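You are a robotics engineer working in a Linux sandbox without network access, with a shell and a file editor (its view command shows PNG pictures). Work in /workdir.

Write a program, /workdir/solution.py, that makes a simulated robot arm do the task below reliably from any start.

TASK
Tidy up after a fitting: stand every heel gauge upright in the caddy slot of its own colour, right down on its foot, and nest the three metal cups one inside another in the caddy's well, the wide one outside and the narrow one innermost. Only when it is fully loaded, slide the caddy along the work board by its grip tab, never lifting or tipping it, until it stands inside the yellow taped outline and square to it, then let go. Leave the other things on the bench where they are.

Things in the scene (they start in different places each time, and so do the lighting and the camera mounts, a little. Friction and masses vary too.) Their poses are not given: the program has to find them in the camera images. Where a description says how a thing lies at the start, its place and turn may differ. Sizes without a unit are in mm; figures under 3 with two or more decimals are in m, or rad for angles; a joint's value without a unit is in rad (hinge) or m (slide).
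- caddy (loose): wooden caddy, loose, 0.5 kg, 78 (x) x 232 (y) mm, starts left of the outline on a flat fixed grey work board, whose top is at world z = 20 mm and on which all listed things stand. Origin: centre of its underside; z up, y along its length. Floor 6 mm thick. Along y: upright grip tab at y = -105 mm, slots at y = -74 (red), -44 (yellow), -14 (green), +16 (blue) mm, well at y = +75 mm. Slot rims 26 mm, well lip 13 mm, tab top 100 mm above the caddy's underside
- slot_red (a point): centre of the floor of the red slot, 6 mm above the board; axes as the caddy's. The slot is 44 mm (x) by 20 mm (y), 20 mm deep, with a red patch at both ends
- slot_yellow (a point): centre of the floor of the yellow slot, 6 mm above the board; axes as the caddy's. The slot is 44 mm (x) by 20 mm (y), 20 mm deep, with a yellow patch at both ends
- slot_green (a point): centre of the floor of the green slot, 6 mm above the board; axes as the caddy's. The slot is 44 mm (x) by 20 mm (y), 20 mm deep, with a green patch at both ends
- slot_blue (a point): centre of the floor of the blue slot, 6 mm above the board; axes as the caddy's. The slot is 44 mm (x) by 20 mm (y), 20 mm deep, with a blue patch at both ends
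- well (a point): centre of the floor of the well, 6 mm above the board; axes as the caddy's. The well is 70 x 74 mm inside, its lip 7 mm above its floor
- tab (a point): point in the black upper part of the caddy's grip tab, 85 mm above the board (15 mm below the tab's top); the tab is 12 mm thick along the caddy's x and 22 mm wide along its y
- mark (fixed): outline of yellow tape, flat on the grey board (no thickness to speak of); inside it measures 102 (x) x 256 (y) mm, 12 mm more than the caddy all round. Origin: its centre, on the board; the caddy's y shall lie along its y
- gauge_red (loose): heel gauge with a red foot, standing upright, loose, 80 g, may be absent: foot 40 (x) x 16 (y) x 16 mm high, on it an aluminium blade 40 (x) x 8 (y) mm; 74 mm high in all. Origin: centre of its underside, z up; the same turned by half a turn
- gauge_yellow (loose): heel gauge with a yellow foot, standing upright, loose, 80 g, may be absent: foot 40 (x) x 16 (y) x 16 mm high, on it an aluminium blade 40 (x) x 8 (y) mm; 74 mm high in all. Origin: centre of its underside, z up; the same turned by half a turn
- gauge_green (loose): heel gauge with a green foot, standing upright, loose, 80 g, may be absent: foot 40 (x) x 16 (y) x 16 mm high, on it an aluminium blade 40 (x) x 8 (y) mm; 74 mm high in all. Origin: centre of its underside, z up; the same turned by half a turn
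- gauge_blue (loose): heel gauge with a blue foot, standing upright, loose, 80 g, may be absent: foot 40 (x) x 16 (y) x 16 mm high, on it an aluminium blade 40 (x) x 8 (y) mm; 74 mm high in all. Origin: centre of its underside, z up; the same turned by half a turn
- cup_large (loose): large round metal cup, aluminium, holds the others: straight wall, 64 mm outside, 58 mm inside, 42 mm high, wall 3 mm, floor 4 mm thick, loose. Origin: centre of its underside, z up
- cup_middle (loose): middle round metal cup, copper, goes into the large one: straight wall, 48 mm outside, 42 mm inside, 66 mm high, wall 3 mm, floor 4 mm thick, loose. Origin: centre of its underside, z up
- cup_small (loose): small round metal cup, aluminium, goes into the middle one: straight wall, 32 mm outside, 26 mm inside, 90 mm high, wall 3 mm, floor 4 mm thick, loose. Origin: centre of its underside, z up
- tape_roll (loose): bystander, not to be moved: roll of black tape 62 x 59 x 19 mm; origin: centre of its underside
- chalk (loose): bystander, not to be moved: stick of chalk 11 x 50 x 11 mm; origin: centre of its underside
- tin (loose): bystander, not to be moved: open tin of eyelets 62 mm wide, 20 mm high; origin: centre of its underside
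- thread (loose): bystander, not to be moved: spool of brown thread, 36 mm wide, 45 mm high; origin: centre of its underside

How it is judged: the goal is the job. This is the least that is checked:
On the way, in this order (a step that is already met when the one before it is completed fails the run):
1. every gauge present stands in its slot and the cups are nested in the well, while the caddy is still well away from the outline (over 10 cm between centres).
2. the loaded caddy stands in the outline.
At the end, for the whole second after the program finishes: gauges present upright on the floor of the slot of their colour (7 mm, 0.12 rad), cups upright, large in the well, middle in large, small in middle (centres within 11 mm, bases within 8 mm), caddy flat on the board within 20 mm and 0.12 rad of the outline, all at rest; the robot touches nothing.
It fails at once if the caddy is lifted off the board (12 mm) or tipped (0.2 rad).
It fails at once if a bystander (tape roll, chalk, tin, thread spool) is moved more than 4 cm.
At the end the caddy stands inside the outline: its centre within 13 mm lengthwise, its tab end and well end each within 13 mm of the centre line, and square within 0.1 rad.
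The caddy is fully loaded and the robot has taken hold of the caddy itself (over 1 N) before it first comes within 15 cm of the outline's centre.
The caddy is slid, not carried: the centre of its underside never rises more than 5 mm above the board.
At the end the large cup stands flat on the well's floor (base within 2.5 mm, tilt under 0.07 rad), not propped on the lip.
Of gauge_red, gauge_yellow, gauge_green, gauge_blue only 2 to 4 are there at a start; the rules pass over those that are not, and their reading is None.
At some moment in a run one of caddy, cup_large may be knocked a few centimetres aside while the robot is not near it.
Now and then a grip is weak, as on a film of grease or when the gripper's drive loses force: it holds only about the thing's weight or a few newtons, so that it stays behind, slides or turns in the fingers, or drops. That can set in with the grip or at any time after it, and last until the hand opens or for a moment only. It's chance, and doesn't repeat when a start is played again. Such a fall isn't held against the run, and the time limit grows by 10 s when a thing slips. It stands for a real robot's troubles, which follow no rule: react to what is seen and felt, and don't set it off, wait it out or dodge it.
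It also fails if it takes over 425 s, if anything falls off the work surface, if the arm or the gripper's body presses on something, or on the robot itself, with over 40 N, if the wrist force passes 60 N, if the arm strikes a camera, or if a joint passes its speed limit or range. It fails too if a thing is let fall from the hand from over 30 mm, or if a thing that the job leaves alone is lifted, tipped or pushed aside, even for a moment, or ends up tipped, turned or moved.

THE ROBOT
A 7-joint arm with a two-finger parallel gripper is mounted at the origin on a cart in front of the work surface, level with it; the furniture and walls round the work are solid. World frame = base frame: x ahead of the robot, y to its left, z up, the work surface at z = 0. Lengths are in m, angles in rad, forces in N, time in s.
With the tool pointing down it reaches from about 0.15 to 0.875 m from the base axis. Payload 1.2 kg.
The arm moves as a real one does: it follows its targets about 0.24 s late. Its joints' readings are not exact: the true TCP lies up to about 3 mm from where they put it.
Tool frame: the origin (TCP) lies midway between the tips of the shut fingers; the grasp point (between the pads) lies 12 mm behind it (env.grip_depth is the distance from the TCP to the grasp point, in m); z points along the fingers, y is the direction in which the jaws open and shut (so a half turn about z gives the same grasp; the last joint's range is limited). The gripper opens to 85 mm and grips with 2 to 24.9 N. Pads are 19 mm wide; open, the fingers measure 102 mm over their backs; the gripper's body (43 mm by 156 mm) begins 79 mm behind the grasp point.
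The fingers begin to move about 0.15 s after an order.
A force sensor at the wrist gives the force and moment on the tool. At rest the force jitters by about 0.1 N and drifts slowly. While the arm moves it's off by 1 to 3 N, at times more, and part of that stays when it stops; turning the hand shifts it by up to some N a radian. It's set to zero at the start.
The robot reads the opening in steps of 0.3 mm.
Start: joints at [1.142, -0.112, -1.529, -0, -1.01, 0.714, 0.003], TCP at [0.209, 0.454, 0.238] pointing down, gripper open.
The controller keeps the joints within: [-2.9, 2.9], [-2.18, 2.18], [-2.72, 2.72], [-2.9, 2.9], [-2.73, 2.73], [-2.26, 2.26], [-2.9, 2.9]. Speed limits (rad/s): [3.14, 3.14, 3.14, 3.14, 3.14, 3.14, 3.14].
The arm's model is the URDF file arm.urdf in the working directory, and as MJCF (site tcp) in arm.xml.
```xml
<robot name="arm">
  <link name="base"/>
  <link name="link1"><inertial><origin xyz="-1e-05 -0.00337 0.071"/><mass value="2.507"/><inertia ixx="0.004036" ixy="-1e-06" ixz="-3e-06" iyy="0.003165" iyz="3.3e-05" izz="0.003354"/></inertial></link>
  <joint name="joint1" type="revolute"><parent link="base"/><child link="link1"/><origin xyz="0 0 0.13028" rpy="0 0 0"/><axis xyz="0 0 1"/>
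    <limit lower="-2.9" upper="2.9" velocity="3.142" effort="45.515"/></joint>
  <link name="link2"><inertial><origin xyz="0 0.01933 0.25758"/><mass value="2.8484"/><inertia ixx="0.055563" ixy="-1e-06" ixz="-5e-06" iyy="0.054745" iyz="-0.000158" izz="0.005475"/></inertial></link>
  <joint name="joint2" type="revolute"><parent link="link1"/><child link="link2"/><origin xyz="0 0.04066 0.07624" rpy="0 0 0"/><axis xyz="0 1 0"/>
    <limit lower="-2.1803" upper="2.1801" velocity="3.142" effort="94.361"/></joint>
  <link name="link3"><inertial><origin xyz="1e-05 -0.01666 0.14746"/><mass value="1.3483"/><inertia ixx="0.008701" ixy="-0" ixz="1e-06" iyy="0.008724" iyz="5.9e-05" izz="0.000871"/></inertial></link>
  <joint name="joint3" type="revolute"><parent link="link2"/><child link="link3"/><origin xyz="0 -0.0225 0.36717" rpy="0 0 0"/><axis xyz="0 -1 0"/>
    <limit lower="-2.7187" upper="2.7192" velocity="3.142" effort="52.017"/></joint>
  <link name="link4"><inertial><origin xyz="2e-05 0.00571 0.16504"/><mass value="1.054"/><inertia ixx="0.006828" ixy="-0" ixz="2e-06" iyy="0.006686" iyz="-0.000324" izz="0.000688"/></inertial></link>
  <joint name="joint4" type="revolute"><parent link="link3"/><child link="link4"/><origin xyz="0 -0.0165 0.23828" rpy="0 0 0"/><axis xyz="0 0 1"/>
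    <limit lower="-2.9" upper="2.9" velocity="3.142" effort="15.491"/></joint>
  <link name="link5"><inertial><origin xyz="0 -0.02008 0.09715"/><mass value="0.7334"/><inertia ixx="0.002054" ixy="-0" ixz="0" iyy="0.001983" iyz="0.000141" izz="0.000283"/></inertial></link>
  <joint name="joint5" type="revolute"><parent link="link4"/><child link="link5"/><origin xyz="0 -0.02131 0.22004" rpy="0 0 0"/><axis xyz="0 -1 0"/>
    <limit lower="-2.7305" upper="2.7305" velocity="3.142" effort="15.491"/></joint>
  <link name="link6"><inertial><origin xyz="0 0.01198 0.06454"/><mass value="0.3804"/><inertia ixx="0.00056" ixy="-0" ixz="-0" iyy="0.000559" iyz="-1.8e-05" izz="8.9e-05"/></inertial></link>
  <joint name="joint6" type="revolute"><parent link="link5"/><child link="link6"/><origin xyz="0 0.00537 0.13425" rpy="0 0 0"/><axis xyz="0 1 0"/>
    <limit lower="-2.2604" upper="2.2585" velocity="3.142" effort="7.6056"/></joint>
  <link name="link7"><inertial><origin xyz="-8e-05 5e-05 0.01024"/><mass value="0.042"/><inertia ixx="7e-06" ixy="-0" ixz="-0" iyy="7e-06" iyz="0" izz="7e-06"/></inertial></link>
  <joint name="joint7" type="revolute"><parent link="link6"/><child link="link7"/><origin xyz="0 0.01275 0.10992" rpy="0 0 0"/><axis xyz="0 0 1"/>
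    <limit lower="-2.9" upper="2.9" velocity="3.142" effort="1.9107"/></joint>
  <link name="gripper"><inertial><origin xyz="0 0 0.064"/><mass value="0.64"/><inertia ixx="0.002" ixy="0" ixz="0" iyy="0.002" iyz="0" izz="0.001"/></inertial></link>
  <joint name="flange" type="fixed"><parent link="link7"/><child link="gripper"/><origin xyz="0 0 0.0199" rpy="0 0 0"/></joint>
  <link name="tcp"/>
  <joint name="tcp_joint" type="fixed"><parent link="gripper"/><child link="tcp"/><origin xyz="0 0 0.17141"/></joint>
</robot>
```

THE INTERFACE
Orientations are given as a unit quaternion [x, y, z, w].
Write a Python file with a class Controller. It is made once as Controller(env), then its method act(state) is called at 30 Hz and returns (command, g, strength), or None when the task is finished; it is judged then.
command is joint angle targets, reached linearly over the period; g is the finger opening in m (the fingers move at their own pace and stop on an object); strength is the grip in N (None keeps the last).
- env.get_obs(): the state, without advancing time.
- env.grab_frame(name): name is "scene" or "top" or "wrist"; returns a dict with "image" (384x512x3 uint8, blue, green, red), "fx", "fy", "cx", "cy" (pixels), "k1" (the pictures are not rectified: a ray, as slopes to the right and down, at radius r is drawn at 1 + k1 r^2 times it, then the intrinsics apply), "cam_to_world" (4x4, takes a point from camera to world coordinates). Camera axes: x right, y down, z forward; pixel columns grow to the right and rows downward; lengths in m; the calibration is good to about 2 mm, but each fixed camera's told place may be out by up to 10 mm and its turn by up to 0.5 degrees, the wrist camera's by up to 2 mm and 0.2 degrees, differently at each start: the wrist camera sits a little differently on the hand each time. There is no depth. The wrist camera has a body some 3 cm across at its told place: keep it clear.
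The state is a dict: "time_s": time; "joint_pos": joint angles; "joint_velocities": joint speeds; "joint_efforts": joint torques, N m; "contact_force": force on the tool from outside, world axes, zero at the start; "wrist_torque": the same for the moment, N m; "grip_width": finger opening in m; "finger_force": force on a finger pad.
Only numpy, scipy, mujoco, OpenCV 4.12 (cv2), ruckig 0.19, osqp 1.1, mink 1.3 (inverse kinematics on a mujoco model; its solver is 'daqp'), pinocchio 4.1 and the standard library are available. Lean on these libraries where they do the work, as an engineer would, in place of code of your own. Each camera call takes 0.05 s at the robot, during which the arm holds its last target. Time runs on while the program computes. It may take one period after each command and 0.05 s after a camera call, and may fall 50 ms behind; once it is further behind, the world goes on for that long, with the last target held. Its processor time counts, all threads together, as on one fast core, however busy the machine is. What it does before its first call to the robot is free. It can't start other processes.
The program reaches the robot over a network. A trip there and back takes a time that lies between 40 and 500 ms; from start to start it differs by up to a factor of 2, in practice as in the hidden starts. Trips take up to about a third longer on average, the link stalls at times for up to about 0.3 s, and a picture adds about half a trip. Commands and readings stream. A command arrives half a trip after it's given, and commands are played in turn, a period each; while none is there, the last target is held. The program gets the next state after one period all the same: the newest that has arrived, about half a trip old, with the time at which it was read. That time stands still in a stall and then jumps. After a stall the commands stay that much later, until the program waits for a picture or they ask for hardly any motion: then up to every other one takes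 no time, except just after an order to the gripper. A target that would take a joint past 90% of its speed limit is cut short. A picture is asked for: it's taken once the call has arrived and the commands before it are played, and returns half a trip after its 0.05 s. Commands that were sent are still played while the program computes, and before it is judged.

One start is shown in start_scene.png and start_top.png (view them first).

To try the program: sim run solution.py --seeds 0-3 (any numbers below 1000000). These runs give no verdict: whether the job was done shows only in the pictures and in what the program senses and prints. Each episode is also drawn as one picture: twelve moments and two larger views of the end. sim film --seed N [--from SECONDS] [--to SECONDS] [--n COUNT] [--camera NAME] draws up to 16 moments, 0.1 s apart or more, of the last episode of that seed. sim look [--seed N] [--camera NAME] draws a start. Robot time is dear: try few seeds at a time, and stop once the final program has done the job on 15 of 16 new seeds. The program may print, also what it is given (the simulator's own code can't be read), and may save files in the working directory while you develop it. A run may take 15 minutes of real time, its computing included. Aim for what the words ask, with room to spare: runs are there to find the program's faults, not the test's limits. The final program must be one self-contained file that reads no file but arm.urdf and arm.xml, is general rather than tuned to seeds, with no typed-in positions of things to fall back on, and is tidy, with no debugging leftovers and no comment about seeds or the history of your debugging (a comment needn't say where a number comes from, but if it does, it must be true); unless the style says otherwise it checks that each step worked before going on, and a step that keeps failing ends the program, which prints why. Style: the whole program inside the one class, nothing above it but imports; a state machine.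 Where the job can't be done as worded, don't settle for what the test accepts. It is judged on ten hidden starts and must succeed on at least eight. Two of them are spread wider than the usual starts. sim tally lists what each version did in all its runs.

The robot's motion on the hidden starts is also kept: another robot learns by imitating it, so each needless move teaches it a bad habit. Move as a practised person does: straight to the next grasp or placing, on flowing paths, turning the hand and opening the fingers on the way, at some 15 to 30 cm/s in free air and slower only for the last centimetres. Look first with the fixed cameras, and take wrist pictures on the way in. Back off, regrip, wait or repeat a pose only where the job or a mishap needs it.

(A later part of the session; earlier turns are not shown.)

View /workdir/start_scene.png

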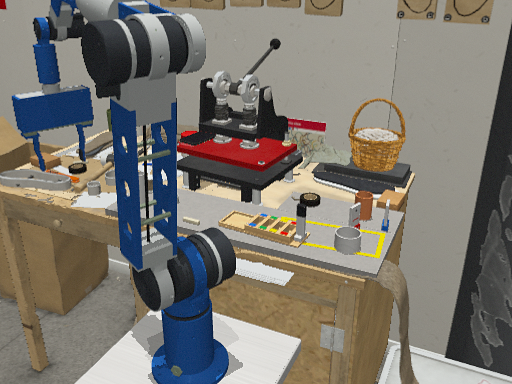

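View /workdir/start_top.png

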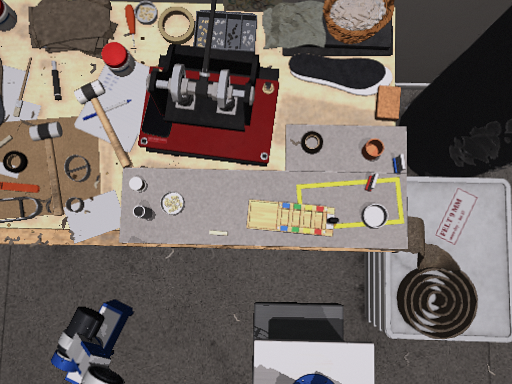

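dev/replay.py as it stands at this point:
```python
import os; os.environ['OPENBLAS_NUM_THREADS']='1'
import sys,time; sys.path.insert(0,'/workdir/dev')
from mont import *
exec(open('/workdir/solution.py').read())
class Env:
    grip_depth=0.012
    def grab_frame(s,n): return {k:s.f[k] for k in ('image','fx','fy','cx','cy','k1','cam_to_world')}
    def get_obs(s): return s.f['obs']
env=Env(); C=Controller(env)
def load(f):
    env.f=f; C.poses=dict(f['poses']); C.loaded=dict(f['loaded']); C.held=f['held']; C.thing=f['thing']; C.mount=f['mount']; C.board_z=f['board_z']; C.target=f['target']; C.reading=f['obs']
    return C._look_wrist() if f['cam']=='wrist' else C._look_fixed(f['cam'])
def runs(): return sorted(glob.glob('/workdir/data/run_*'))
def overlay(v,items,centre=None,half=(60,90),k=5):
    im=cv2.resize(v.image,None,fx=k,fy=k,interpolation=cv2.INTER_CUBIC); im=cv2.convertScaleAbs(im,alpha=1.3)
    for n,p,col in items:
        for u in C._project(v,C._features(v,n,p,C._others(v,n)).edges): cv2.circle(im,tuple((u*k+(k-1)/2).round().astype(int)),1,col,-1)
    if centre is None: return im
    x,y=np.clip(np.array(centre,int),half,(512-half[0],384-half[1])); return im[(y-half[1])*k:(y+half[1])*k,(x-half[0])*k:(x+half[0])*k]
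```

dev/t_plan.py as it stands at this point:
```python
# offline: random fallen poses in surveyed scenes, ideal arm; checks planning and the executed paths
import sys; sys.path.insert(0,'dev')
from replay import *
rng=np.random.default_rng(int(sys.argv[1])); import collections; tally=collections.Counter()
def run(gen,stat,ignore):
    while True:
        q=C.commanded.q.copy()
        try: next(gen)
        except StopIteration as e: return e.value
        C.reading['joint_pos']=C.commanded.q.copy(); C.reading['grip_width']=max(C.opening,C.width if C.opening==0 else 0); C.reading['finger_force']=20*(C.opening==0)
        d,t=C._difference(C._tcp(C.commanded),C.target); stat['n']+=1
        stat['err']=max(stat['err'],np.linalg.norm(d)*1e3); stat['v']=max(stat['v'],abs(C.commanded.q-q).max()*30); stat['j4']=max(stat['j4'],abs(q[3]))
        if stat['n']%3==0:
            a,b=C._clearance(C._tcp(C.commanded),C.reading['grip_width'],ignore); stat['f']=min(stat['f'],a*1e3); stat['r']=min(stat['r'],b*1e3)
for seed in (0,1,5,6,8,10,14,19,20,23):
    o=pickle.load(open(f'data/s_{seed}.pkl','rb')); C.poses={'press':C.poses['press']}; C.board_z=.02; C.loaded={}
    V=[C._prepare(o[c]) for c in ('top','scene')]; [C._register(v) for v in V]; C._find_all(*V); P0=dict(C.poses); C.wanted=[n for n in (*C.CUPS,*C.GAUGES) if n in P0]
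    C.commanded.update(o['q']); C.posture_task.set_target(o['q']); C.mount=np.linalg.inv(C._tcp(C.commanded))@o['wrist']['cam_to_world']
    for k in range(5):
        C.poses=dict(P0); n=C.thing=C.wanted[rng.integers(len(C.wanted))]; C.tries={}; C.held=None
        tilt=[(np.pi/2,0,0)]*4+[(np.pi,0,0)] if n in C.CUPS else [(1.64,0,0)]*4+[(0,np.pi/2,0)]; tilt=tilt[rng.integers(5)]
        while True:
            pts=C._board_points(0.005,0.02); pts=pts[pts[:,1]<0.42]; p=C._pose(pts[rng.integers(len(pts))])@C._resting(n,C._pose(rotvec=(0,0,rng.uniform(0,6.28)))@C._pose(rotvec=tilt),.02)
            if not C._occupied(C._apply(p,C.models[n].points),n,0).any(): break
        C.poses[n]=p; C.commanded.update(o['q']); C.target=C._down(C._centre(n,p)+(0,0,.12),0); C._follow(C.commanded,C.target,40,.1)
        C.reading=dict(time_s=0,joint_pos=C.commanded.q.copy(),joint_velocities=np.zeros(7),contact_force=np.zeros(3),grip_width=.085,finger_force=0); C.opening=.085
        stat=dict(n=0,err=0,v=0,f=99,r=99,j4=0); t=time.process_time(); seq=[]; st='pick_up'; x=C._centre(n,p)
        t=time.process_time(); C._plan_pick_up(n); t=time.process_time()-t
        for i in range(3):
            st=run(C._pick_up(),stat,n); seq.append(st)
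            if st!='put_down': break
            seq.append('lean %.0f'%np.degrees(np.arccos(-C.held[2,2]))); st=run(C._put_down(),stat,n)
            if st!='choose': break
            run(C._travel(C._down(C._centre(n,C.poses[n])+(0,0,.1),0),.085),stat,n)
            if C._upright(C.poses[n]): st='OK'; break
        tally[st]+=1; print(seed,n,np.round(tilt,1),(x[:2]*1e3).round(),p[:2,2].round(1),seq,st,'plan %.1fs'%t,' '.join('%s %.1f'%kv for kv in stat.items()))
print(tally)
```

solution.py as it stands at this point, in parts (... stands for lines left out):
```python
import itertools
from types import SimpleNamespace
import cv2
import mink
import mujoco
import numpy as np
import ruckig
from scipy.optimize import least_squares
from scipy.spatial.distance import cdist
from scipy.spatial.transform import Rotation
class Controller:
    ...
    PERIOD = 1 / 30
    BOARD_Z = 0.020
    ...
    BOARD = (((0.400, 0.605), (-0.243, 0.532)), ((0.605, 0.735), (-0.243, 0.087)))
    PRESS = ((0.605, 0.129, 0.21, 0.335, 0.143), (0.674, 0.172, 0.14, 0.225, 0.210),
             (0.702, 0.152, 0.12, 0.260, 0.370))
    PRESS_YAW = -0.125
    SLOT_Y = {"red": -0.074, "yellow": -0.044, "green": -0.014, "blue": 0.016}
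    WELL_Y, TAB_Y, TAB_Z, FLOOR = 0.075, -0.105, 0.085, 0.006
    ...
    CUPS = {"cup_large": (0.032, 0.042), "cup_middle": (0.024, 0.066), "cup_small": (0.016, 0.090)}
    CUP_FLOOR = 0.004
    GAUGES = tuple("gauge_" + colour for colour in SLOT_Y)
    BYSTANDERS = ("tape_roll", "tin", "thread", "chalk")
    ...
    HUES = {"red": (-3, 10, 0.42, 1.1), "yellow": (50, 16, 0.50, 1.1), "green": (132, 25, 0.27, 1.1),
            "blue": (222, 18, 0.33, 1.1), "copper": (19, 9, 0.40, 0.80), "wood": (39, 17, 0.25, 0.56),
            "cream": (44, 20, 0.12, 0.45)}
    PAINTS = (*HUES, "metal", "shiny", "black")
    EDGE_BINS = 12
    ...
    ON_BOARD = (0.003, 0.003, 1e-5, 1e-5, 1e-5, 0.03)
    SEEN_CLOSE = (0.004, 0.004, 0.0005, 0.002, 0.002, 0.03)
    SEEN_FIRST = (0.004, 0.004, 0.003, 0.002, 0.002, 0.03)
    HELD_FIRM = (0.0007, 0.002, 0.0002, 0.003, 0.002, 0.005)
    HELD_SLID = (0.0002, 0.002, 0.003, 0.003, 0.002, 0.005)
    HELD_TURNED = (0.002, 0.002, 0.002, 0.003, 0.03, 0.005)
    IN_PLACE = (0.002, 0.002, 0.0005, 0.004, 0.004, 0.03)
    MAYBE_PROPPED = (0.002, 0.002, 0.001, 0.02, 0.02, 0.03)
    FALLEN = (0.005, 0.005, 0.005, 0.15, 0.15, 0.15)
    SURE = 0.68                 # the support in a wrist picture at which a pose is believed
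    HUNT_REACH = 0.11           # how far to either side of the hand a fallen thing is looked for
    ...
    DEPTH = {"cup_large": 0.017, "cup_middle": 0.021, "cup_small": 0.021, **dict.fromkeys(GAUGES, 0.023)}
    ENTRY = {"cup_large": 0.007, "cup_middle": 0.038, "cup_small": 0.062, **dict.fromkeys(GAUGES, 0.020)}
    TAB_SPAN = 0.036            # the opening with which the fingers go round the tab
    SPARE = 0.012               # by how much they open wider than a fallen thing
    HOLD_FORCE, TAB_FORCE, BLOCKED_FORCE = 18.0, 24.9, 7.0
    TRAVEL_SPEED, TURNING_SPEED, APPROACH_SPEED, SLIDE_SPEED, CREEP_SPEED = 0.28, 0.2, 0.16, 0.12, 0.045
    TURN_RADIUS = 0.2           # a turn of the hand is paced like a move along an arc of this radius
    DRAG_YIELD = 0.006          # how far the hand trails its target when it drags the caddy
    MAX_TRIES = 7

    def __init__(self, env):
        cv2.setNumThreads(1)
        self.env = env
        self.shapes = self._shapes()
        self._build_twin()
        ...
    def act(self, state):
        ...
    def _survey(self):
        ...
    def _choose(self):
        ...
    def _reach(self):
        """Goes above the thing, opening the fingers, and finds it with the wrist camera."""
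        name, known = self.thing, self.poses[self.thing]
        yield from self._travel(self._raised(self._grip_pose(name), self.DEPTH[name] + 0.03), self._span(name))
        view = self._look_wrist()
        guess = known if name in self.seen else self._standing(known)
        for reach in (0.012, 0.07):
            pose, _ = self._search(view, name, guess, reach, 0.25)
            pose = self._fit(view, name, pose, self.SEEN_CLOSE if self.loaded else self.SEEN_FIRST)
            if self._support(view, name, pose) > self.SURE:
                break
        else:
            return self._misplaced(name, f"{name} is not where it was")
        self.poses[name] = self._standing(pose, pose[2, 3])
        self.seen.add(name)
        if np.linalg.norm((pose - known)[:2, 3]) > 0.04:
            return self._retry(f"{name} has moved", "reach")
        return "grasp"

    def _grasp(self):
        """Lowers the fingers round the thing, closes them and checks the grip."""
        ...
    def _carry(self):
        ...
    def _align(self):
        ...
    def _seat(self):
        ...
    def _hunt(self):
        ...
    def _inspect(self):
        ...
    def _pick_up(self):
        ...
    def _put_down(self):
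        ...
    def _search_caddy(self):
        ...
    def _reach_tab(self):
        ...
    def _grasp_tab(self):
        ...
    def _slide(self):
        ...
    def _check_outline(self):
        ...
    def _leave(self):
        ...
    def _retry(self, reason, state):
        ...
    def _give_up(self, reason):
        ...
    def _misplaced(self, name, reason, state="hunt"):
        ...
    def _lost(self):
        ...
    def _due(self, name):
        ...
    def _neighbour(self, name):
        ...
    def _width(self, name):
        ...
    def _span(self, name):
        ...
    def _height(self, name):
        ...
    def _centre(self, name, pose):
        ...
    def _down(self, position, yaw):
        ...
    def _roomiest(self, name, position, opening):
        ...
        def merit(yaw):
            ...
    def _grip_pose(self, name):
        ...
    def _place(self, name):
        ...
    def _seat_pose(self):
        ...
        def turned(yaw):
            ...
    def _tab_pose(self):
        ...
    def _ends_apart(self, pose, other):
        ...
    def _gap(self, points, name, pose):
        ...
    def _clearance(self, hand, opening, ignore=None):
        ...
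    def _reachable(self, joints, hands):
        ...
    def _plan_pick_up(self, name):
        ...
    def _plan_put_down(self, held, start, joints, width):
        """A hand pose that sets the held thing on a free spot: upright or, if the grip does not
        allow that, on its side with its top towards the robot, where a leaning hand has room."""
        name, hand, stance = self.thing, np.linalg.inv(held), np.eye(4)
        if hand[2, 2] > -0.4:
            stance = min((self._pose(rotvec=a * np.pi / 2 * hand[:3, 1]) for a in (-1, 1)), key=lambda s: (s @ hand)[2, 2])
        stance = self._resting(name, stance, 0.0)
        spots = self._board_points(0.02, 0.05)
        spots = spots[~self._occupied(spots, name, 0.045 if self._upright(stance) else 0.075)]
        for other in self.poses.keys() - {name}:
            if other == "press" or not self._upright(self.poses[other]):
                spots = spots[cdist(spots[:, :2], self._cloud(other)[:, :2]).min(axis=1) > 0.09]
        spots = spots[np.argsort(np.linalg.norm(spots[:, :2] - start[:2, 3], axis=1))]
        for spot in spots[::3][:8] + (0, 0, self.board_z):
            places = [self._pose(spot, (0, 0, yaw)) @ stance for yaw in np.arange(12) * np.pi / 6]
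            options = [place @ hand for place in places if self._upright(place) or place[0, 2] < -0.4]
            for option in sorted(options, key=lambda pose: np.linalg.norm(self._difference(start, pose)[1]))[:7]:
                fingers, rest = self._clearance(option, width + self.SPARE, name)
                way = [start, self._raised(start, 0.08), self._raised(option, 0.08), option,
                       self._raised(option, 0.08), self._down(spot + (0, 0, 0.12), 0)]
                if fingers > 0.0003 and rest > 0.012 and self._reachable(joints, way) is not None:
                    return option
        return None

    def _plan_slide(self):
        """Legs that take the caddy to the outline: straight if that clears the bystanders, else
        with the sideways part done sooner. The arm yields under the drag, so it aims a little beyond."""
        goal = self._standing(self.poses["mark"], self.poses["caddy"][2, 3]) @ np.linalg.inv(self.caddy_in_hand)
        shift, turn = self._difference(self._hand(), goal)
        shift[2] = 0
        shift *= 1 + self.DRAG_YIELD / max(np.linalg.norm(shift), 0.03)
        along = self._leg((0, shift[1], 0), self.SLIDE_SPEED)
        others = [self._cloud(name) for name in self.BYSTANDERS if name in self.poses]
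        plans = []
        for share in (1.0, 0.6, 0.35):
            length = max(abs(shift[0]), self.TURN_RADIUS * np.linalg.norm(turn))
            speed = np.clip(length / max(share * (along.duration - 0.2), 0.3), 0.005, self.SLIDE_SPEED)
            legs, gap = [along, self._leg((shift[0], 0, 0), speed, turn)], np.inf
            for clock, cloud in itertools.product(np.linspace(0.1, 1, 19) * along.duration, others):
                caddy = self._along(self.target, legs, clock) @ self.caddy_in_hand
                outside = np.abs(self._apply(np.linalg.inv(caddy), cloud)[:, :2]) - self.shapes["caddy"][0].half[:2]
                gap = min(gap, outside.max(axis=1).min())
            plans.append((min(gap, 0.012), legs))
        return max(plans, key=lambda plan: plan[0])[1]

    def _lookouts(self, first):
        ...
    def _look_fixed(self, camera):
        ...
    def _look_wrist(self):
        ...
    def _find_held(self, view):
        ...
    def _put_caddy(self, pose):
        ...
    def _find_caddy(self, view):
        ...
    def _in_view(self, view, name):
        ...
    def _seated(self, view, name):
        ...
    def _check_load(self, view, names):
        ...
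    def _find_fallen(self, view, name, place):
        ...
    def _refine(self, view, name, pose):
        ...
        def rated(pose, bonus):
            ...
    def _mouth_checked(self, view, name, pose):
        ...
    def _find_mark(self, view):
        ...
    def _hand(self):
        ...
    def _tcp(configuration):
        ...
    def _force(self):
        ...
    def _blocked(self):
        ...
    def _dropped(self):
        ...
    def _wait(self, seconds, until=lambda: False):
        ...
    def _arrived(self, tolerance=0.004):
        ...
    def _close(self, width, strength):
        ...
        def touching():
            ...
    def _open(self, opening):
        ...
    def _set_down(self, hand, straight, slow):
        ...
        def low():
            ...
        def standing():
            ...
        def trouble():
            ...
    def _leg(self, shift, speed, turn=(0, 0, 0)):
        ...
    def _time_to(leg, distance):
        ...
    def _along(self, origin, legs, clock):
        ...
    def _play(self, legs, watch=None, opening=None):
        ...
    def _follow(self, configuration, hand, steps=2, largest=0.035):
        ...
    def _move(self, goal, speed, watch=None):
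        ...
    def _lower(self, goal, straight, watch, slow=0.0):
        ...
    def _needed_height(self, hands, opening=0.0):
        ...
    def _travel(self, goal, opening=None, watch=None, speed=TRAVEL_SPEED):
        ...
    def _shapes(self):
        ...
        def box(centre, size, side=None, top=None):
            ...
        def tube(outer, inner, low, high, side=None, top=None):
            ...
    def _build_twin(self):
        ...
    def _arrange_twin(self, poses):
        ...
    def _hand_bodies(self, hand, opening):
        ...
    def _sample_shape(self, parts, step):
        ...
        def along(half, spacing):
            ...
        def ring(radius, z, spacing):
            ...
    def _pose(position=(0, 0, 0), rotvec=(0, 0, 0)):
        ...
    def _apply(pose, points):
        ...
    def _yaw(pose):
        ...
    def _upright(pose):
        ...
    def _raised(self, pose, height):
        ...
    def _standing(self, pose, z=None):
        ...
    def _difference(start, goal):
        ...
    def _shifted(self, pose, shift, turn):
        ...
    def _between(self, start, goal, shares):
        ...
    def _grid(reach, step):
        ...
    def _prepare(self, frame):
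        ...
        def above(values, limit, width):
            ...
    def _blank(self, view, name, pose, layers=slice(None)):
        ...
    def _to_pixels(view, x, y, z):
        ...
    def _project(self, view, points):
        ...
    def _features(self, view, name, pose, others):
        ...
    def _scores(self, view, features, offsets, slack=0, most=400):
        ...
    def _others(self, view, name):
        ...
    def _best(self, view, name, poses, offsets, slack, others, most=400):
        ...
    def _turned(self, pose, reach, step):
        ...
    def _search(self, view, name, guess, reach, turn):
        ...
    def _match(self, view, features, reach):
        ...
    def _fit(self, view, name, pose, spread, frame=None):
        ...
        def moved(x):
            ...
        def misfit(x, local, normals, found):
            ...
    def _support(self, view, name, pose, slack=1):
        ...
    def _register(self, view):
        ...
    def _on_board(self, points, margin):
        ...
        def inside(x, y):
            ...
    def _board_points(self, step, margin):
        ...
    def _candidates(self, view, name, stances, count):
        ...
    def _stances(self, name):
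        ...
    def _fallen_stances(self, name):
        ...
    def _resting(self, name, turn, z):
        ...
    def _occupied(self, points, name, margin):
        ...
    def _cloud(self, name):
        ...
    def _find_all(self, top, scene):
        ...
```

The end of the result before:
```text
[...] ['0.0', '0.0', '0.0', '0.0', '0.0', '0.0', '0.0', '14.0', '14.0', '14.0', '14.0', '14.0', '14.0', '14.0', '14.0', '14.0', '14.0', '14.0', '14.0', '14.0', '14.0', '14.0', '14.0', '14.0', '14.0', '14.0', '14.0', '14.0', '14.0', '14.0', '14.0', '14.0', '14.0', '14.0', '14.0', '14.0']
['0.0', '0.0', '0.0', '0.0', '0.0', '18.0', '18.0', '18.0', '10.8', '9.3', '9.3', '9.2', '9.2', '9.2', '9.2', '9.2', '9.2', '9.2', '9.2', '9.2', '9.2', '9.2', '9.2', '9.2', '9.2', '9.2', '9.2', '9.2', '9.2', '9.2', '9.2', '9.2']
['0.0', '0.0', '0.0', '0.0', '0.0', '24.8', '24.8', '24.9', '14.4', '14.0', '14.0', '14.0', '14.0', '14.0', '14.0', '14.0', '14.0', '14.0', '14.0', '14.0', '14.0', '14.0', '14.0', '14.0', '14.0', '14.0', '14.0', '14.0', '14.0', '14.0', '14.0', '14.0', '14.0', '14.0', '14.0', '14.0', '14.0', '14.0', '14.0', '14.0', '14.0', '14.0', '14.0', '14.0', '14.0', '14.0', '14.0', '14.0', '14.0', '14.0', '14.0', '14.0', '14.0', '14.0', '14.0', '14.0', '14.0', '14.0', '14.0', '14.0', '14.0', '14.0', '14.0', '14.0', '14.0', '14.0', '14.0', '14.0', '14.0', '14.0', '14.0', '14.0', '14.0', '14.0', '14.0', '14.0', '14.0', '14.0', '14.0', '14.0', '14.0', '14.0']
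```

```bash
cd /workdir && cat dev/ed.py && (python dev/t_plan.py 0 > /tmp/p0.txt & python dev/t_plan.py 1 > /tmp/p1.txt; wait; grep -hv " OK plan" /tmp/p0.txt /tmp/p1.txt | cut -c1-220)
```

```text
s=open('/workdir/solution.py').read()
def rep(a,b):
    global s
    assert s.count(a)==1,(s.count(a),a); s=s.replace(a,b)
def between(a,b,new):
    global s
    i=s.index(a); j=s.index(b,i); s=s[:i]+new+s[j:]
def save(): open('/workdir/solution.py','w').write(s)
0.0 s: gauge_red is in the way of gauge_green
0 gauge_green [1.6 0.  0. ] [528. -90.] [ 0.1 -1. ] ['reach'] reach plan 0.3s n 0.0 err 0.0 v 0.0 f 99.0 r 99.0 j4 0.0
0.0 s: cup_large is in the way of cup_middle
0 cup_middle [3.1 0.  0. ] [548. 344.] [-0.  0.] ['reach'] reach plan 0.6s n 0.0 err 0.0 v 0.0 f 99.0 r 99.0 j4 0.0
1 gauge_yellow [1.6 0.  0. ] [ 478. -155.] [-0.2  1. ] ['put_down', 'lean 90', 'put_down', 'lean 90', 'put_down', 'lean 90'] choose plan 0.2s n 676.0 err 0.0 v 1.4 f -3.4 r 11.3 j4 0.1
1 gauge_red [1.6 0.  0. ] [498. 365.] [0.8 0.6] ['put_down', 'lean 90', 'put_down', 'lean 90', 'put_down', 'lean 90'] choose plan 0.2s n 713.0 err 0.0 v 1.4 f -3.4 r 18.3 j4 0.0
0.0 s: gauge_blue is in the way of gauge_yellow
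5 gauge_yellow [1.6 0.  0. ] [ 678. -100.] [-0.6  0.8] ['reach'] reach plan 0.3s n 0.0 err 0.0 v 0.0 f 99.0 r 99.0 j4 0.0
0.0 s: gauge_red is in the way of gauge_blue
5 gauge_blue [1.6 0.  0. ] [528. 330.] [ 1.  -0.1] ['reach'] reach plan 0.3s n 0.0 err 0.0 v 0.0 f 99.0 r 99.0 j4 0.0
0.0 s: cup_large is in the way of gauge_blue
6 gauge_blue [1.6 0.  0. ] [562. 324.] [-0.4 -0.9] ['reach'] reach plan 0.2s n 0.0 err 0.0 v 0.0 f 99.0 r 99.0 j4 0.0
0.0 s: cup_middle is in the way of cup_small
8 cup_small [3.1 0.  0. ] [432. 380.] [-0. -0.] ['reach'] reach plan 0.9s n 0.0 err 0.0 v 0.0 f 99.0 r 99.0 j4 0.0
0.0 s: gauge_red is in the way of cup_small
8 cup_small [1.6 0.  0. ] [568.  30.] [-0.6 -0.8] ['reach'] reach plan 0.8s n 0.0 err 0.0 v 0.0 f 99.0 r 99.0 j4 0.0
0.0 s: stopped: there is no room to take hold of cup_middle where it has fallen
10 cup_middle [1.6 0.  0. ] [528. 355.] [1.  0.1] ['failed'] failed plan 0.9s n 0.0 err 0.0 v 0.0 f 99.0 r 99.0 j4 0.0
0.0 s: gauge_yellow is in the way of gauge_green
14 gauge_green [1.6 0.  0. ] [608. -55.] [-0.2 -1. ] ['reach'] reach plan 0.2s n 0.0 err 0.0 v 0.0 f 99.0 r 99.0 j4 0.0
0.0 s: gauge_red is in the way of cup_small
20 cup_small [1.6 0.  0. ] [588.  10.] [0.4 0.9] ['reach'] reach plan 0.8s n 0.0 err 0.0 v 0.0 f 99.0 r 99.0 j4 0.0
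0.0 s: gauge_red is in the way of cup_small
20 cup_small [1.6 0.  0. ] [648.  15.] [-0.2 -1. ] ['reach'] reach plan 0.8s n 0.0 err 0.0 v 0.0 f 99.0 r 99.0 j4 0.0
0.0 s: cup_small is in the way of gauge_yellow
20 gauge_yellow [1.6 0.  0. ] [ 652. -220.] [1.  0.1] ['reach'] reach plan 0.3s n 0.0 err 0.0 v 0.0 f 99.0 r 99.0 j4 0.0
0.0 s: gauge_blue is in the way of gauge_green
23 gauge_green [1.6 0.  0. ] [582. 130.] [-0.5 -0.9] ['reach'] reach plan 0.2s n 0.0 err 0.0 v 0.0 f 99.0 r 99.0 j4 0.0
0.0 s: cup_small is in the way of gauge_blue
23 gauge_blue [1.6 0.  0. ] [ 492. -170.] [-1.   0.2] ['reach'] reach plan 0.2s n 0.0 err 0.0 v 0.0 f 99.0 r 99.0 j4 0.0
Counter({'OK': 34, 'reach': 13, 'choose': 2, 'failed': 1})
0.0 s: cup_middle is in the way of gauge_blue
0 gauge_blue [1.6 0.  0. ] [622. -90.] [0.5 0.8] ['reach'] reach plan 0.2s n 0.0 err 0.0 v 0.0 f 99.0 r 99.0 j4 0.0
0.0 s: cup_large is in the way of gauge_green
0 gauge_green [1.6 0.  0. ] [578. 400.] [0.6 0.8] ['reach'] reach plan 0.2s n 0.0 err 0.0 v 0.0 f 99.0 r 99.0 j4 0.0
0.0 s: stopped: there is no room to take hold of cup_large where it has fallen
0 cup_large [3.1 0.  0. ] [482. 205.] [0. 0.] ['failed'] failed plan 0.9s n 0.0 err 0.0 v 0.0 f 99.0 r 99.0 j4 0.0
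0.0 s: gauge_red is in the way of cup_small
1 cup_small [1.6 0.  0. ] [562. -15.] [-1.  -0.2] ['reach'] reach plan 0.8s n 0.0 err 0.0 v 0.0 f 99.0 r 99.0 j4 0.0
0.0 s: stopped: there is no room to take hold of cup_middle where it has fallen
5 cup_middle [3.1 0.  0. ] [438. 115.] [-0.  0.] ['failed'] failed plan 0.9s n 0.0 err 0.0 v 0.0 f 99.0 r 99.0 j4 0.0
0.0 s: gauge_red is in the way of cup_middle
5 cup_middle [1.6 0.  0. ] [578. 400.] [ 0.8 -0.6] ['reach'] reach plan 0.8s n 0.0 err 0.0 v 0.0 f 99.0 r 99.0 j4 0.0
0.0 s: gauge_green is in the way of gauge_yellow
8 gauge_yellow [1.6 0.  0. ] [ 538. -210.] [-0.8  0.6] ['reach'] reach plan 0.3s n 0.0 err 0.0 v 0.0 f 99.0 r 99.0 j4 0.0
0.0 s: gauge_red is in the way of gauge_yellow
8 gauge_yellow [1.6 0.  0. ] [688. -70.] [-0.9 -0.4] ['reach'] reach plan 0.3s n 0.0 err 0.0 v 0.0 f 99.0 r 99.0 j4 0.0
0.0 s: gauge_green is in the way of gauge_yellow
10 gauge_yellow [1.6 0.  0. ] [ 508. -150.] [ 1.  -0.3] ['reach'] reach plan 0.2s n 0.0 err 0.0 v 0.0 f 99.0 r 99.0 j4 0.0
0.0 s: cup_large is in the way of gauge_green
14 gauge_green [1.6 0.  0. ] [528. -55.] [-0.9  0.4] ['reach'] reach plan 0.2s n 0.0 err 0.0 v 0.0 f 99.0 r 99.0 j4 0.0
14 gauge_green [1.6 0.  0. ] [633.  15.] [ 0.7 -0.7] ['put_down', 'lean 90', 'put_down', 'lean 90', 'put_down', 'lean 90'] choose plan 0.1s n 658.0 err 0.0 v 1.3 f -3.4 r 11.6 j4 0.1
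19 gauge_yellow [1.6 0.  0. ] [ 462. -176.] [0.6 0.8] ['put_down', 'lean 90', 'put_down', 'lean 90', 'put_down', 'lean 90'] choose plan 0.1s n 684.0 err 0.0 v 1.4 f -3.4 r 35.4 j4 0.1
0.0 s: stopped: there is no room to take hold of gauge_green where it has fallen
19 gauge_green [1.6 0.  0. ] [572. 155.] [ 1.  -0.3] ['failed'] failed plan 0.2s n 0.0 err 0.0 v 0.0 f 99.0 r 99.0 j4 0.0
0.0 s: cup_small is in the way of gauge_green
19 gauge_green [1.6 0.  0. ] [522. 304.] [0.7 0.7] ['reach'] reach plan 0.3s n 0.0 err 0.0 v 0.0 f 99.0 r 99.0 j4 0.0
0.0 s: gauge_green is in the way of cup_middle
20 cup_middle [3.1 0.  0. ] [508. -30.] [0. 0.] ['reach'] reach plan 0.7s n 0.0 err 0.0 v 0.0 f 99.0 r 99.0 j4 0.0
0.0 s: gauge_blue is in the way of cup_large
23 cup_large [1.6 0.  0. ] [692.  50.] [0.6 0.8] ['reach'] reach plan 0.8s n 0.0 err 0.0 v 0.0 f 99.0 r 99.0 j4 0.0
0.0 s: cup_small is in the way of gauge_yellow
23 gauge_yellow [1.6 0.  0. ] [ 512. -206.] [-0.9  0.5] ['reach'] reach plan 0.2s n 0.0 err 0.0 v 0.0 f 99.0 r 99.0 j4 0.0
0.0 s: gauge_green is in the way of gauge_blue
23 gauge_blue [1.6 0.  0. ] [ 452. -155.] [ 0.9 -0.5] ['reach'] reach plan 0.2s n 0.0 err 0.0 v 0.0 f 99.0 r 99.0 j4 0.0
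Counter({'OK': 32, 'reach': 13, 'failed': 3, 'choose': 2})
```

```bash
cd /workdir && cat > /tmp/dbg.py <<'E'
import sys; sys.argv=['x','0']
src=open('/workdir/dev/t_plan.py').read()
src=src.replace("        for i in range(3):","""        if not(seed==1 and n in('gauge_yellow','gauge_red')): continue
        oc,orr,op=C._clearance,C._reachable,C._plan_put_down
        def pp(n):
            def cl(h,o,i=None):
                r=oc(h,o,i); print('   cl',(h[:3,3]*1e3).round(),h[:3,2].round(2),'op',o,np.round(r,4)); return r
            def re(j,h):
                r=orr(j,h); print('   reach',r is not None); return r
            C._clearance,C._reachable=cl,re
            print(C.poses[n].round(3)); type(C)._plan_pick_up(C,n); C._clearance,C._reachable=oc,orr
        for i in range(3):
            if i==1: pp(n)""")
exec(src)
E
python /tmp/dbg.py 2>&1 | head -90
```

```text
1 gauge_red [1.6 0.  0. ] [572. 250.] [-0.9  0.4] ['put_down', 'lean 60'] OK plan 0.1s n 320.0 err 0.1 v 1.8 f 2.6 r 8.9 j4 1.1
[[-0.866  0.    -0.5    0.566]
 [-0.5   -0.     0.866 -0.208]
 [ 0.     1.     0.     0.028]
 [ 0.     0.     0.     1.   ]]
   cl [ 552. -183.   19.] [ 0.35 -0.61 -0.71] op 0.052000000000000005 [-0.0075 -0.0177]
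   cl [ 550. -180.   22.] [ 0.35 -0.61 -0.71] op 0.052000000000000005 [-0.0046 -0.0153]
   cl [ 549. -178.   25.] [ 0.35 -0.61 -0.71] op 0.052000000000000005 [-0.0018 -0.0135]
   cl [ 548. -176.   27.] [ 0.35 -0.61 -0.71] op 0.052000000000000005 [-0.0004 -0.0119]
   cl [ 547. -174.   29.] [ 0.35 -0.61 -0.71] op 0.052000000000000005 [-0.0022 -0.0105]
   cl [ 552. -183.   19.] [ 0.35 -0.61 -0.71] op 0.052000000000000005 [-0.0075 -0.0177]
   cl [ 550. -180.   22.] [ 0.35 -0.61 -0.71] op 0.052000000000000005 [-0.0046 -0.0153]
   cl [ 549. -178.   25.] [ 0.35 -0.61 -0.71] op 0.052000000000000005 [-0.0018 -0.0135]
   cl [ 548. -176.   27.] [ 0.35 -0.61 -0.71] op 0.052000000000000005 [-0.0004 -0.0119]
   cl [ 547. -174.   29.] [ 0.35 -0.61 -0.71] op 0.052000000000000005 [-0.0022 -0.0105]
   cl [ 553. -184.   22.] [ 0.43 -0.75 -0.5 ] op 0.052000000000000005 [-0.0065 -0.0174]
   cl [ 551. -182.   24.] [ 0.43 -0.75 -0.5 ] op 0.052000000000000005 [-0.0045 -0.0164]
   cl [ 549. -178.   26.] [ 0.43 -0.75 -0.5 ] op 0.052000000000000005 [-0.0034 -0.0164]
   cl [ 548. -176.   27.] [ 0.43 -0.75 -0.5 ] op 0.052000000000000005 [-0.0045 -0.0164]
   cl [ 547. -174.   29.] [ 0.43 -0.75 -0.5 ] op 0.052000000000000005 [-0.0053 -0.0164]
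   cl [ 553. -184.   22.] [ 0.43 -0.75 -0.5 ] op 0.052000000000000005 [-0.0065 -0.0174]
   cl [ 551. -182.   24.] [ 0.43 -0.75 -0.5 ] op 0.052000000000000005 [-0.0045 -0.0164]
   cl [ 549. -178.   26.] [ 0.43 -0.75 -0.5 ] op 0.052000000000000005 [-0.0034 -0.0164]
   cl [ 548. -176.   27.] [ 0.43 -0.75 -0.5 ] op 0.052000000000000005 [-0.0045 -0.0164]
   cl [ 547. -174.   29.] [ 0.43 -0.75 -0.5 ] op 0.052000000000000005 [-0.0053 -0.0164]
   cl [ 550. -181.   17.] [ 0.25 -0.43 -0.87] op 0.052000000000000005 [-0.0074 -0.0034]
   cl [ 550. -179.   21.] [ 0.25 -0.43 -0.87] op 0.052000000000000005 [-0.0039 -0.0034]
   cl [ 548. -177.   24.] [ 0.25 -0.43 -0.87] op 0.052000000000000005 [-0.0005 -0.0005]
   cl [ 548. -176.   27.] [ 0.25 -0.43 -0.87] op 0.052000000000000005 [0.0021 0.0015]
   cl [ 547. -175.   29.] [ 0.25 -0.43 -0.87] op 0.052000000000000005 [0.0047 0.0041]
   cl [ 550. -181.   17.] [ 0.25 -0.43 -0.87] op 0.052000000000000005 [-0.0074 -0.0034]
   cl [ 550. -179.   21.] [ 0.25 -0.43 -0.87] op 0.052000000000000005 [-0.0039 -0.0034]
   cl [ 548. -177.   24.] [ 0.25 -0.43 -0.87] op 0.052000000000000005 [-0.0005 -0.0005]
   cl [ 548. -176.   27.] [ 0.25 -0.43 -0.87] op 0.052000000000000005 [0.0021 0.0015]
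   cl [ 547. -175.   29.] [ 0.25 -0.43 -0.87] op 0.052000000000000005 [0.0047 0.0041]
   cl [ 557. -192.   19.] [ 0.35 -0.61 -0.71] op 0.052000000000000005 [-0.0075 -0.0159]
   cl [ 556. -190.   22.] [ 0.35 -0.61 -0.71] op 0.052000000000000005 [-0.0046 -0.0155]
   cl [ 554. -187.   25.] [ 0.35 -0.61 -0.71] op 0.052000000000000005 [-0.0018 -0.0135]
   cl [ 553. -186.   27.] [ 0.35 -0.61 -0.71] op 0.052000000000000005 [ 0.0003 -0.0122]
   cl [ 552. -184.   29.] [ 0.35 -0.61 -0.71] op 0.052000000000000005 [ 0.0024 -0.0104]
   cl [ 557. -192.   19.] [ 0.35 -0.61 -0.71] op 0.052000000000000005 [-0.0075 -0.0159]
   cl [ 556. -190.   22.] [ 0.35 -0.61 -0.71] op 0.052000000000000005 [-0.0046 -0.0155]
   cl [ 554. -187.   25.] [ 0.35 -0.61 -0.71] op 0.052000000000000005 [-0.0018 -0.0135]
   cl [ 553. -186.   27.] [ 0.35 -0.61 -0.71] op 0.052000000000000005 [ 0.0003 -0.0122]
   cl [ 552. -184.   29.] [ 0.35 -0.61 -0.71] op 0.052000000000000005 [ 0.0024 -0.0104]
   cl [ 542. -167.   19.] [ 0.35 -0.61 -0.71] op 0.052000000000000005 [-0.0075 -0.0121]
   cl [ 541. -164.   22.] [ 0.35 -0.61 -0.71] op 0.052000000000000005 [-0.0053 -0.0081]
   cl [ 540. -162.   25.] [ 0.35 -0.61 -0.71] op 0.052000000000000005 [-0.0053 -0.0041]
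   cl [ 539. -160.   27.] [ 0.35 -0.61 -0.71] op 0.052000000000000005 [-0.0053 -0.0011]
   cl [ 538. -158.   29.] [ 0.35 -0.61 -0.71] op 0.052000000000000005 [-0.0056  0.0019]
   cl [ 542. -167.   19.] [ 0.35 -0.61 -0.71] op 0.052000000000000005 [-0.0075 -0.0121]
   cl [ 541. -164.   22.] [ 0.35 -0.61 -0.71] op 0.052000000000000005 [-0.0053 -0.0081]
   cl [ 540. -162.   25.] [ 0.35 -0.61 -0.71] op 0.052000000000000005 [-0.0053 -0.0041]
   cl [ 539. -160.   27.] [ 0.35 -0.61 -0.71] op 0.052000000000000005 [-0.0053 -0.0011]
   cl [ 538. -158.   29.] [ 0.35 -0.61 -0.71] op 0.052000000000000005 [-0.0056  0.0019]
   cl [ 558. -194.   22.] [ 0.43 -0.75 -0.5 ] op 0.052000000000000005 [-0.0065 -0.0201]
   cl [ 556. -191.   24.] [ 0.43 -0.75 -0.5 ] op 0.052000000000000005 [-0.0045 -0.0201]
   cl [ 555. -188.   26.] [ 0.43 -0.75 -0.5 ] op 0.052000000000000005 [-0.0025 -0.0198]
   cl [ 553. -186.   27.] [ 0.43 -0.75 -0.5 ] op 0.052000000000000005 [-0.001  -0.0187]
   cl [ 552. -184.   29.] [ 0.43 -0.75 -0.5 ] op 0.052000000000000005 [ 0.0005 -0.0162]
   cl [ 558. -194.   22.] [ 0.43 -0.75 -0.5 ] op 0.052000000000000005 [-0.0065 -0.0201]
   cl [ 556. -191.   24.] [ 0.43 -0.75 -0.5 ] op 0.052000000000000005 [-0.0045 -0.0201]
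   cl [ 555. -188.   26.] [ 0.43 -0.75 -0.5 ] op 0.052000000000000005 [-0.0025 -0.0198]
   cl [ 553. -186.   27.] [ 0.43 -0.75 -0.5 ] op 0.052000000000000005 [-0.001  -0.0187]
   cl [ 552. -184.   29.] [ 0.43 -0.75 -0.5 ] op 0.052000000000000005 [ 0.0005 -0.0162]
   cl [ 543. -168.   22.] [ 0.43 -0.75 -0.5 ] op 0.052000000000000005 [-0.0065 -0.0214]
   cl [ 542. -165.   24.] [ 0.43 -0.75 -0.5 ] op 0.052000000000000005 [-0.0064 -0.0214]
   cl [ 540. -162.   26.] [ 0.43 -0.75 -0.5 ] op 0.052000000000000005 [-0.0039 -0.0214]
   cl [ 539. -160.   27.] [ 0.43 -0.75 -0.5 ] op 0.052000000000000005 [-0.0038 -0.0214]
   cl [ 537. -158.   29.] [ 0.43 -0.75 -0.5 ] op 0.052000000000000005 [-0.0038 -0.0214]
   cl [ 543. -168.   22.] [ 0.43 -0.75 -0.5 ] op 0.052000000000000005 [-0.0065 -0.0214]
   cl [ 542. -165.   24.] [ 0.43 -0.75 -0.5 ] op 0.052000000000000005 [-0.0064 -0.0214]
   cl [ 540. -162.   26.] [ 0.43 -0.75 -0.5 ] op 0.052000000000000005 [-0.0039 -0.0214]
   cl [ 539. -160.   27.] [ 0.43 -0.75 -0.5 ] op 0.052000000000000005 [-0.0038 -0.0214]
   cl [ 537. -158.   29.] [ 0.43 -0.75 -0.5 ] op 0.052000000000000005 [-0.0038 -0.0214]
   cl [ 556. -190.   17.] [ 0.25 -0.43 -0.87] op 0.052000000000000005 [-0.0074  0.0062]
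   cl [ 555. -188.   21.] [ 0.25 -0.43 -0.87] op 0.052000000000000005 [-0.0039  0.0062]
   cl [ 554. -187.   24.] [ 0.25 -0.43 -0.87] op 0.052000000000000005 [-0.0005  0.0062]
   cl [ 553. -185.   27.] [ 0.25 -0.43 -0.87] op 0.052000000000000005 [0.0021 0.0062]
   cl [ 552. -184.   29.] [ 0.25 -0.43 -0.87] op 0.052000000000000005 [0.0047 0.0063]
   cl [ 556. -190.   17.] [ 0.25 -0.43 -0.87] op 0.052000000000000005 [-0.0074  0.0062]
   cl [ 555. -188.   21.] [ 0.25 -0.43 -0.87] op 0.052000000000000005 [-0.0039  0.0062]
   cl [ 554. -187.   24.] [ 0.25 -0.43 -0.87] op 0.052000000000000005 [-0.0005  0.0062]
   cl [ 553. -185.   27.] [ 0.25 -0.43 -0.87] op 0.052000000000000005 [0.0021 0.0062]
   cl [ 552. -184.   29.] [ 0.25 -0.43 -0.87] op 0.052000000000000005 [0.0047 0.0063]
   cl [ 541. -165.   17.] [ 0.25 -0.43 -0.87] op 0.052000000000000005 [-0.0074 -0.0059]
   cl [ 540. -163.   21.] [ 0.25 -0.43 -0.87] op 0.052000000000000005 [-0.004  -0.0032]
   cl [ 539. -161.   24.] [ 0.25 -0.43 -0.87] op 0.052000000000000005 [-0.0041 -0.0007]
   cl [ 538. -160.   27.] [ 0.25 -0.43 -0.87] op 0.052000000000000005 [-0.0037  0.0015]
   cl [ 538. -159.   29.] [ 0.25 -0.43 -0.87] op 0.052000000000000005 [-0.0017  0.0045]
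```

```bash
cd /workdir && cp solution.py dev/v2.py && python - <<'E'
exec(open('dev/ed.py').read())
between('''        for other in self.poses.keys() - {name}:
            if other == "press" or''','''    def _plan_slide''','''        for other in self.poses.keys() - {name}:
            if other in ("press", "caddy") or not self._upright(self.poses[other]):
                spots = spots[cdist(spots[:, :2], self._cloud(other)[:, :2]).min(axis=1) > 0.08]
        spots = spots[np.argsort(np.linalg.norm(spots[:, :2] - start[:2, 3], axis=1))]
        for spot in spots[::2][:20] + (0, 0, self.board_z):
            places = [self._pose(spot, (0, 0, yaw)) @ stance for yaw in np.arange(12) * np.pi / 6]
            options = [place @ hand for place in places if self._upright(place) or self._rightable(name, place)]
            for option in sorted(options, key=lambda pose: np.linalg.norm(self._difference(start, pose)[1]))[:7]:
                fingers, rest = self._clearance(option, width + self.SPARE, name)
                way = [start, self._raised(start, 0.08), self._raised(option, 0.08), option,
                       self._raised(option, 0.08), self._down(spot + (0, 0, 0.12), 0)]
                if fingers > 0.0003 and rest > 0.012 and self._reachable(joints, way) is not None:
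                    return option
        return None

    def _rightable(self, name, pose):
        """Whether a thing on its side has its top towards the robot, with room there for a leaning hand."""
        hand = self._down(self._centre(name, pose), np.arctan2(-pose[1, 2], -pose[0, 2]))
        return pose[0, 2] < -0.4 and self._clearance(hand @ self._pose(rotvec=(0, -0.8, 0)), 0.085, name)[1] > 0.015

''')
rep('''upright or, if the grip does not
        allow that, on its side with its top towards the robot, where a leaning hand has room."""''','''upright or, if the grip does not
        allow that, on its side in such a way that the next grip can stand it up."""''')
rep('''            return self._retry(f"{name} has moved", "reach")
        return "grasp"
''','''            return self._retry(f"{name} has moved", "reach")
        if min(self._clearance(self._grip_pose(name), self._span(name), name)) < 0.002:
            return self._retry(f"{name} stands too close to something for the usual grip", "pick_up")
        return "grasp"
''')
rep("MAX_TRIES = 7","MAX_TRIES = 10")
save()
E
(python dev/t_plan.py 0 > /tmp/p0.txt & python dev/t_plan.py 1 > /tmp/p1.txt; wait; grep -hv " OK plan\|reach\|in the way" /tmp/p0.txt /tmp/p1.txt | cut -c1-220; grep -h Counter /tmp/p?.txt; grep -ho "plan [0-9.]*s" /tmp/p?.txt | sort | uniq -c)
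cat > dev/t_nom.py <<'E'
import sys; sys.path.insert(0,'dev')
from replay import *
import glob
for f in sorted(glob.glob('data/s_*.pkl')):
    o=pickle.load(open(f,'rb')); C.poses={'press':C.poses['press']}; C.board_z=.02; C.loaded={}
    V=[C._prepare(o[c]) for c in ('top','scene')]; [C._register(v) for v in V]; C._find_all(*V); C.wanted=[n for n in (*C.CUPS,*C.GAUGES) if n in C.poses]
    C.commanded.update(o['q']); C.mount=np.linalg.inv(C._tcp(C.commanded))@o['wrist']['cam_to_world']
    out=[]
    for n in C.wanted:
        g=C._grip_pose(n); out.append('%s %.0f/%.0f y%.1f'%(n[4:],*(np.array(C._clearance(g,C._span(n),n))*1e3).clip(0,99),C._yaw(g@C._pose(rotvec=(0,np.pi,0))))); del C.poses[n]
    print(f,out)
E
python dev/t_nom.py
```

```text
0.0 s: stopped: there is no room to take hold of cup_middle where it has fallen
10 cup_middle [1.6 0.  0. ] [528. 355.] [1.  0.1] ['failed'] failed plan 0.9s n 0.0 err 0.0 v 0.0 f 99.0 r 99.0 j4 0.0
0.0 s: stopped: there is no room to take hold of cup_large where it has fallen
0 cup_large [3.1 0.  0. ] [482. 205.] [0. 0.] ['failed'] failed plan 1.8s n 0.0 err 0.0 v 0.0 f 99.0 r 99.0 j4 0.0
0.0 s: stopped: there is no room to take hold of gauge_yellow where it has fallen
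1 gauge_yellow [1.6 0.  0. ] [582. 134.] [-1. -0.] ['failed'] failed plan 0.2s n 0.0 err 0.0 v 0.0 f 99.0 r 99.0 j4 0.0
0.0 s: stopped: there is no room to take hold of cup_middle where it has fallen
5 cup_middle [3.1 0.  0. ] [438. 115.] [-0.  0.] ['failed'] failed plan 0.8s n 0.0 err 0.0 v 0.0 f 99.0 r 99.0 j4 0.0
0.0 s: stopped: there is no room to take hold of gauge_green where it has fallen
19 gauge_green [1.6 0.  0. ] [572. 155.] [ 1.  -0.3] ['failed'] failed plan 0.2s n 0.0 err 0.0 v 0.0 f 99.0 r 99.0 j4 0.0
Counter({'OK': 30, 'reach': 19, 'failed': 1})
Counter({'OK': 30, 'reach': 16, 'failed': 4})
      5 plan 0.0s
     31 plan 0.1s
     26 plan 0.2s
     13 plan 0.3s
      4 plan 0.4s
      3 plan 0.5s
      4 plan 0.6s
      1 plan 0.7s
      7 plan 0.8s
      3 plan 0.9s
      1 plan 1.6s
      1 plan 1.8s
      1 plan 1.9s
data/s_0.pkl ['large 24/45 y0.0', 'middle 29/99 y0.0', 'small 69/99 y0.0', 'e_red 51/99 y-0.3', 'e_yellow 24/99 y-0.2', 'e_green 48/99 y0.1', 'e_blue 38/99 y0.4']
data/s_1.pkl ['large 25/99 y0.0', 'middle 43/99 y0.0', 'small 69/99 y0.0', 'e_red 51/99 y0.1', 'e_yellow 51/99 y0.0', 'e_green 51/99 y-0.3', 'e_blue 51/72 y0.5']
data/s_10.pkl ['large 25/74 y0.0', 'middle 14/54 y0.0', 'small 48/99 y0.0', 'e_red 22/99 y0.0', 'e_yellow 51/99 y0.5', 'e_green 51/99 y0.2', 'e_blue 51/99 y0.8']
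data/s_11.pkl ['large 25/66 y0.0', 'middle 18/99 y0.0', 'small 65/99 y0.0', 'e_red 51/99 y0.3', 'e_green 51/99 y-0.2']
data/s_14.pkl ['large 19/99 y0.0', 'middle 45/99 y0.0', 'small 69/99 y0.0', 'e_yellow 51/99 y-0.2', 'e_green 19/99 y-0.2']
data/s_18.pkl ['large 25/35 y0.0', 'middle 45/99 y0.0', 'small 69/99 y0.0', 'e_yellow 24/99 y-0.2', 'e_green 25/48 y0.2']
data/s_19.pkl ['large 25/99 y0.0', 'middle 31/28 y0.0', 'small 69/82 y0.0', 'e_yellow 37/90 y-0.2', 'e_green 51/99 y0.5']
data/s_2.pkl ['large 22/99 y0.0', 'middle 23/38 y0.0', 'small 29/99 y0.0', 'e_yellow 51/99 y0.5', 'e_green 51/99 y-0.2']
data/s_20.pkl ['large 17/37 y0.0', 'middle 16/99 y0.0', 'small 15/99 y0.0', 'e_red 51/49 y-0.2', 'e_yellow 18/99 y0.3', 'e_green 51/99 y-0.0', 'e_blue 51/99 y-0.5']
data/s_23.pkl ['large 16/26 y0.2', 'middle 28/99 y0.0', 'small 69/99 y0.0', 'e_yellow 51/99 y0.2', 'e_green 51/99 y0.4', 'e_blue 51/34 y0.4']
data/s_5.pkl ['large 25/35 y0.0', 'middle 37/99 y0.0', 'small 69/99 y0.0', 'e_red 51/92 y-0.2', 'e_yellow 51/99 y0.3', 'e_green 51/99 y-0.7', 'e_blue 51/89 y-0.6']
data/s_6.pkl ['large 21/71 y0.0', 'middle 15/99 y-0.4', 'small 43/99 y0.0', 'e_red 51/99 y0.4', 'e_yellow 51/99 y0.5', 'e_green 51/99 y-0.4', 'e_blue 51/99 y0.3']
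data/s_8.pkl ['large 25/35 y0.0', 'middle 45/99 y0.0', 'small 41/99 y0.0', 'e_red 44/89 y-0.3', 'e_yellow 51/99 y-0.1', 'e_green 51/99 y0.4']
```

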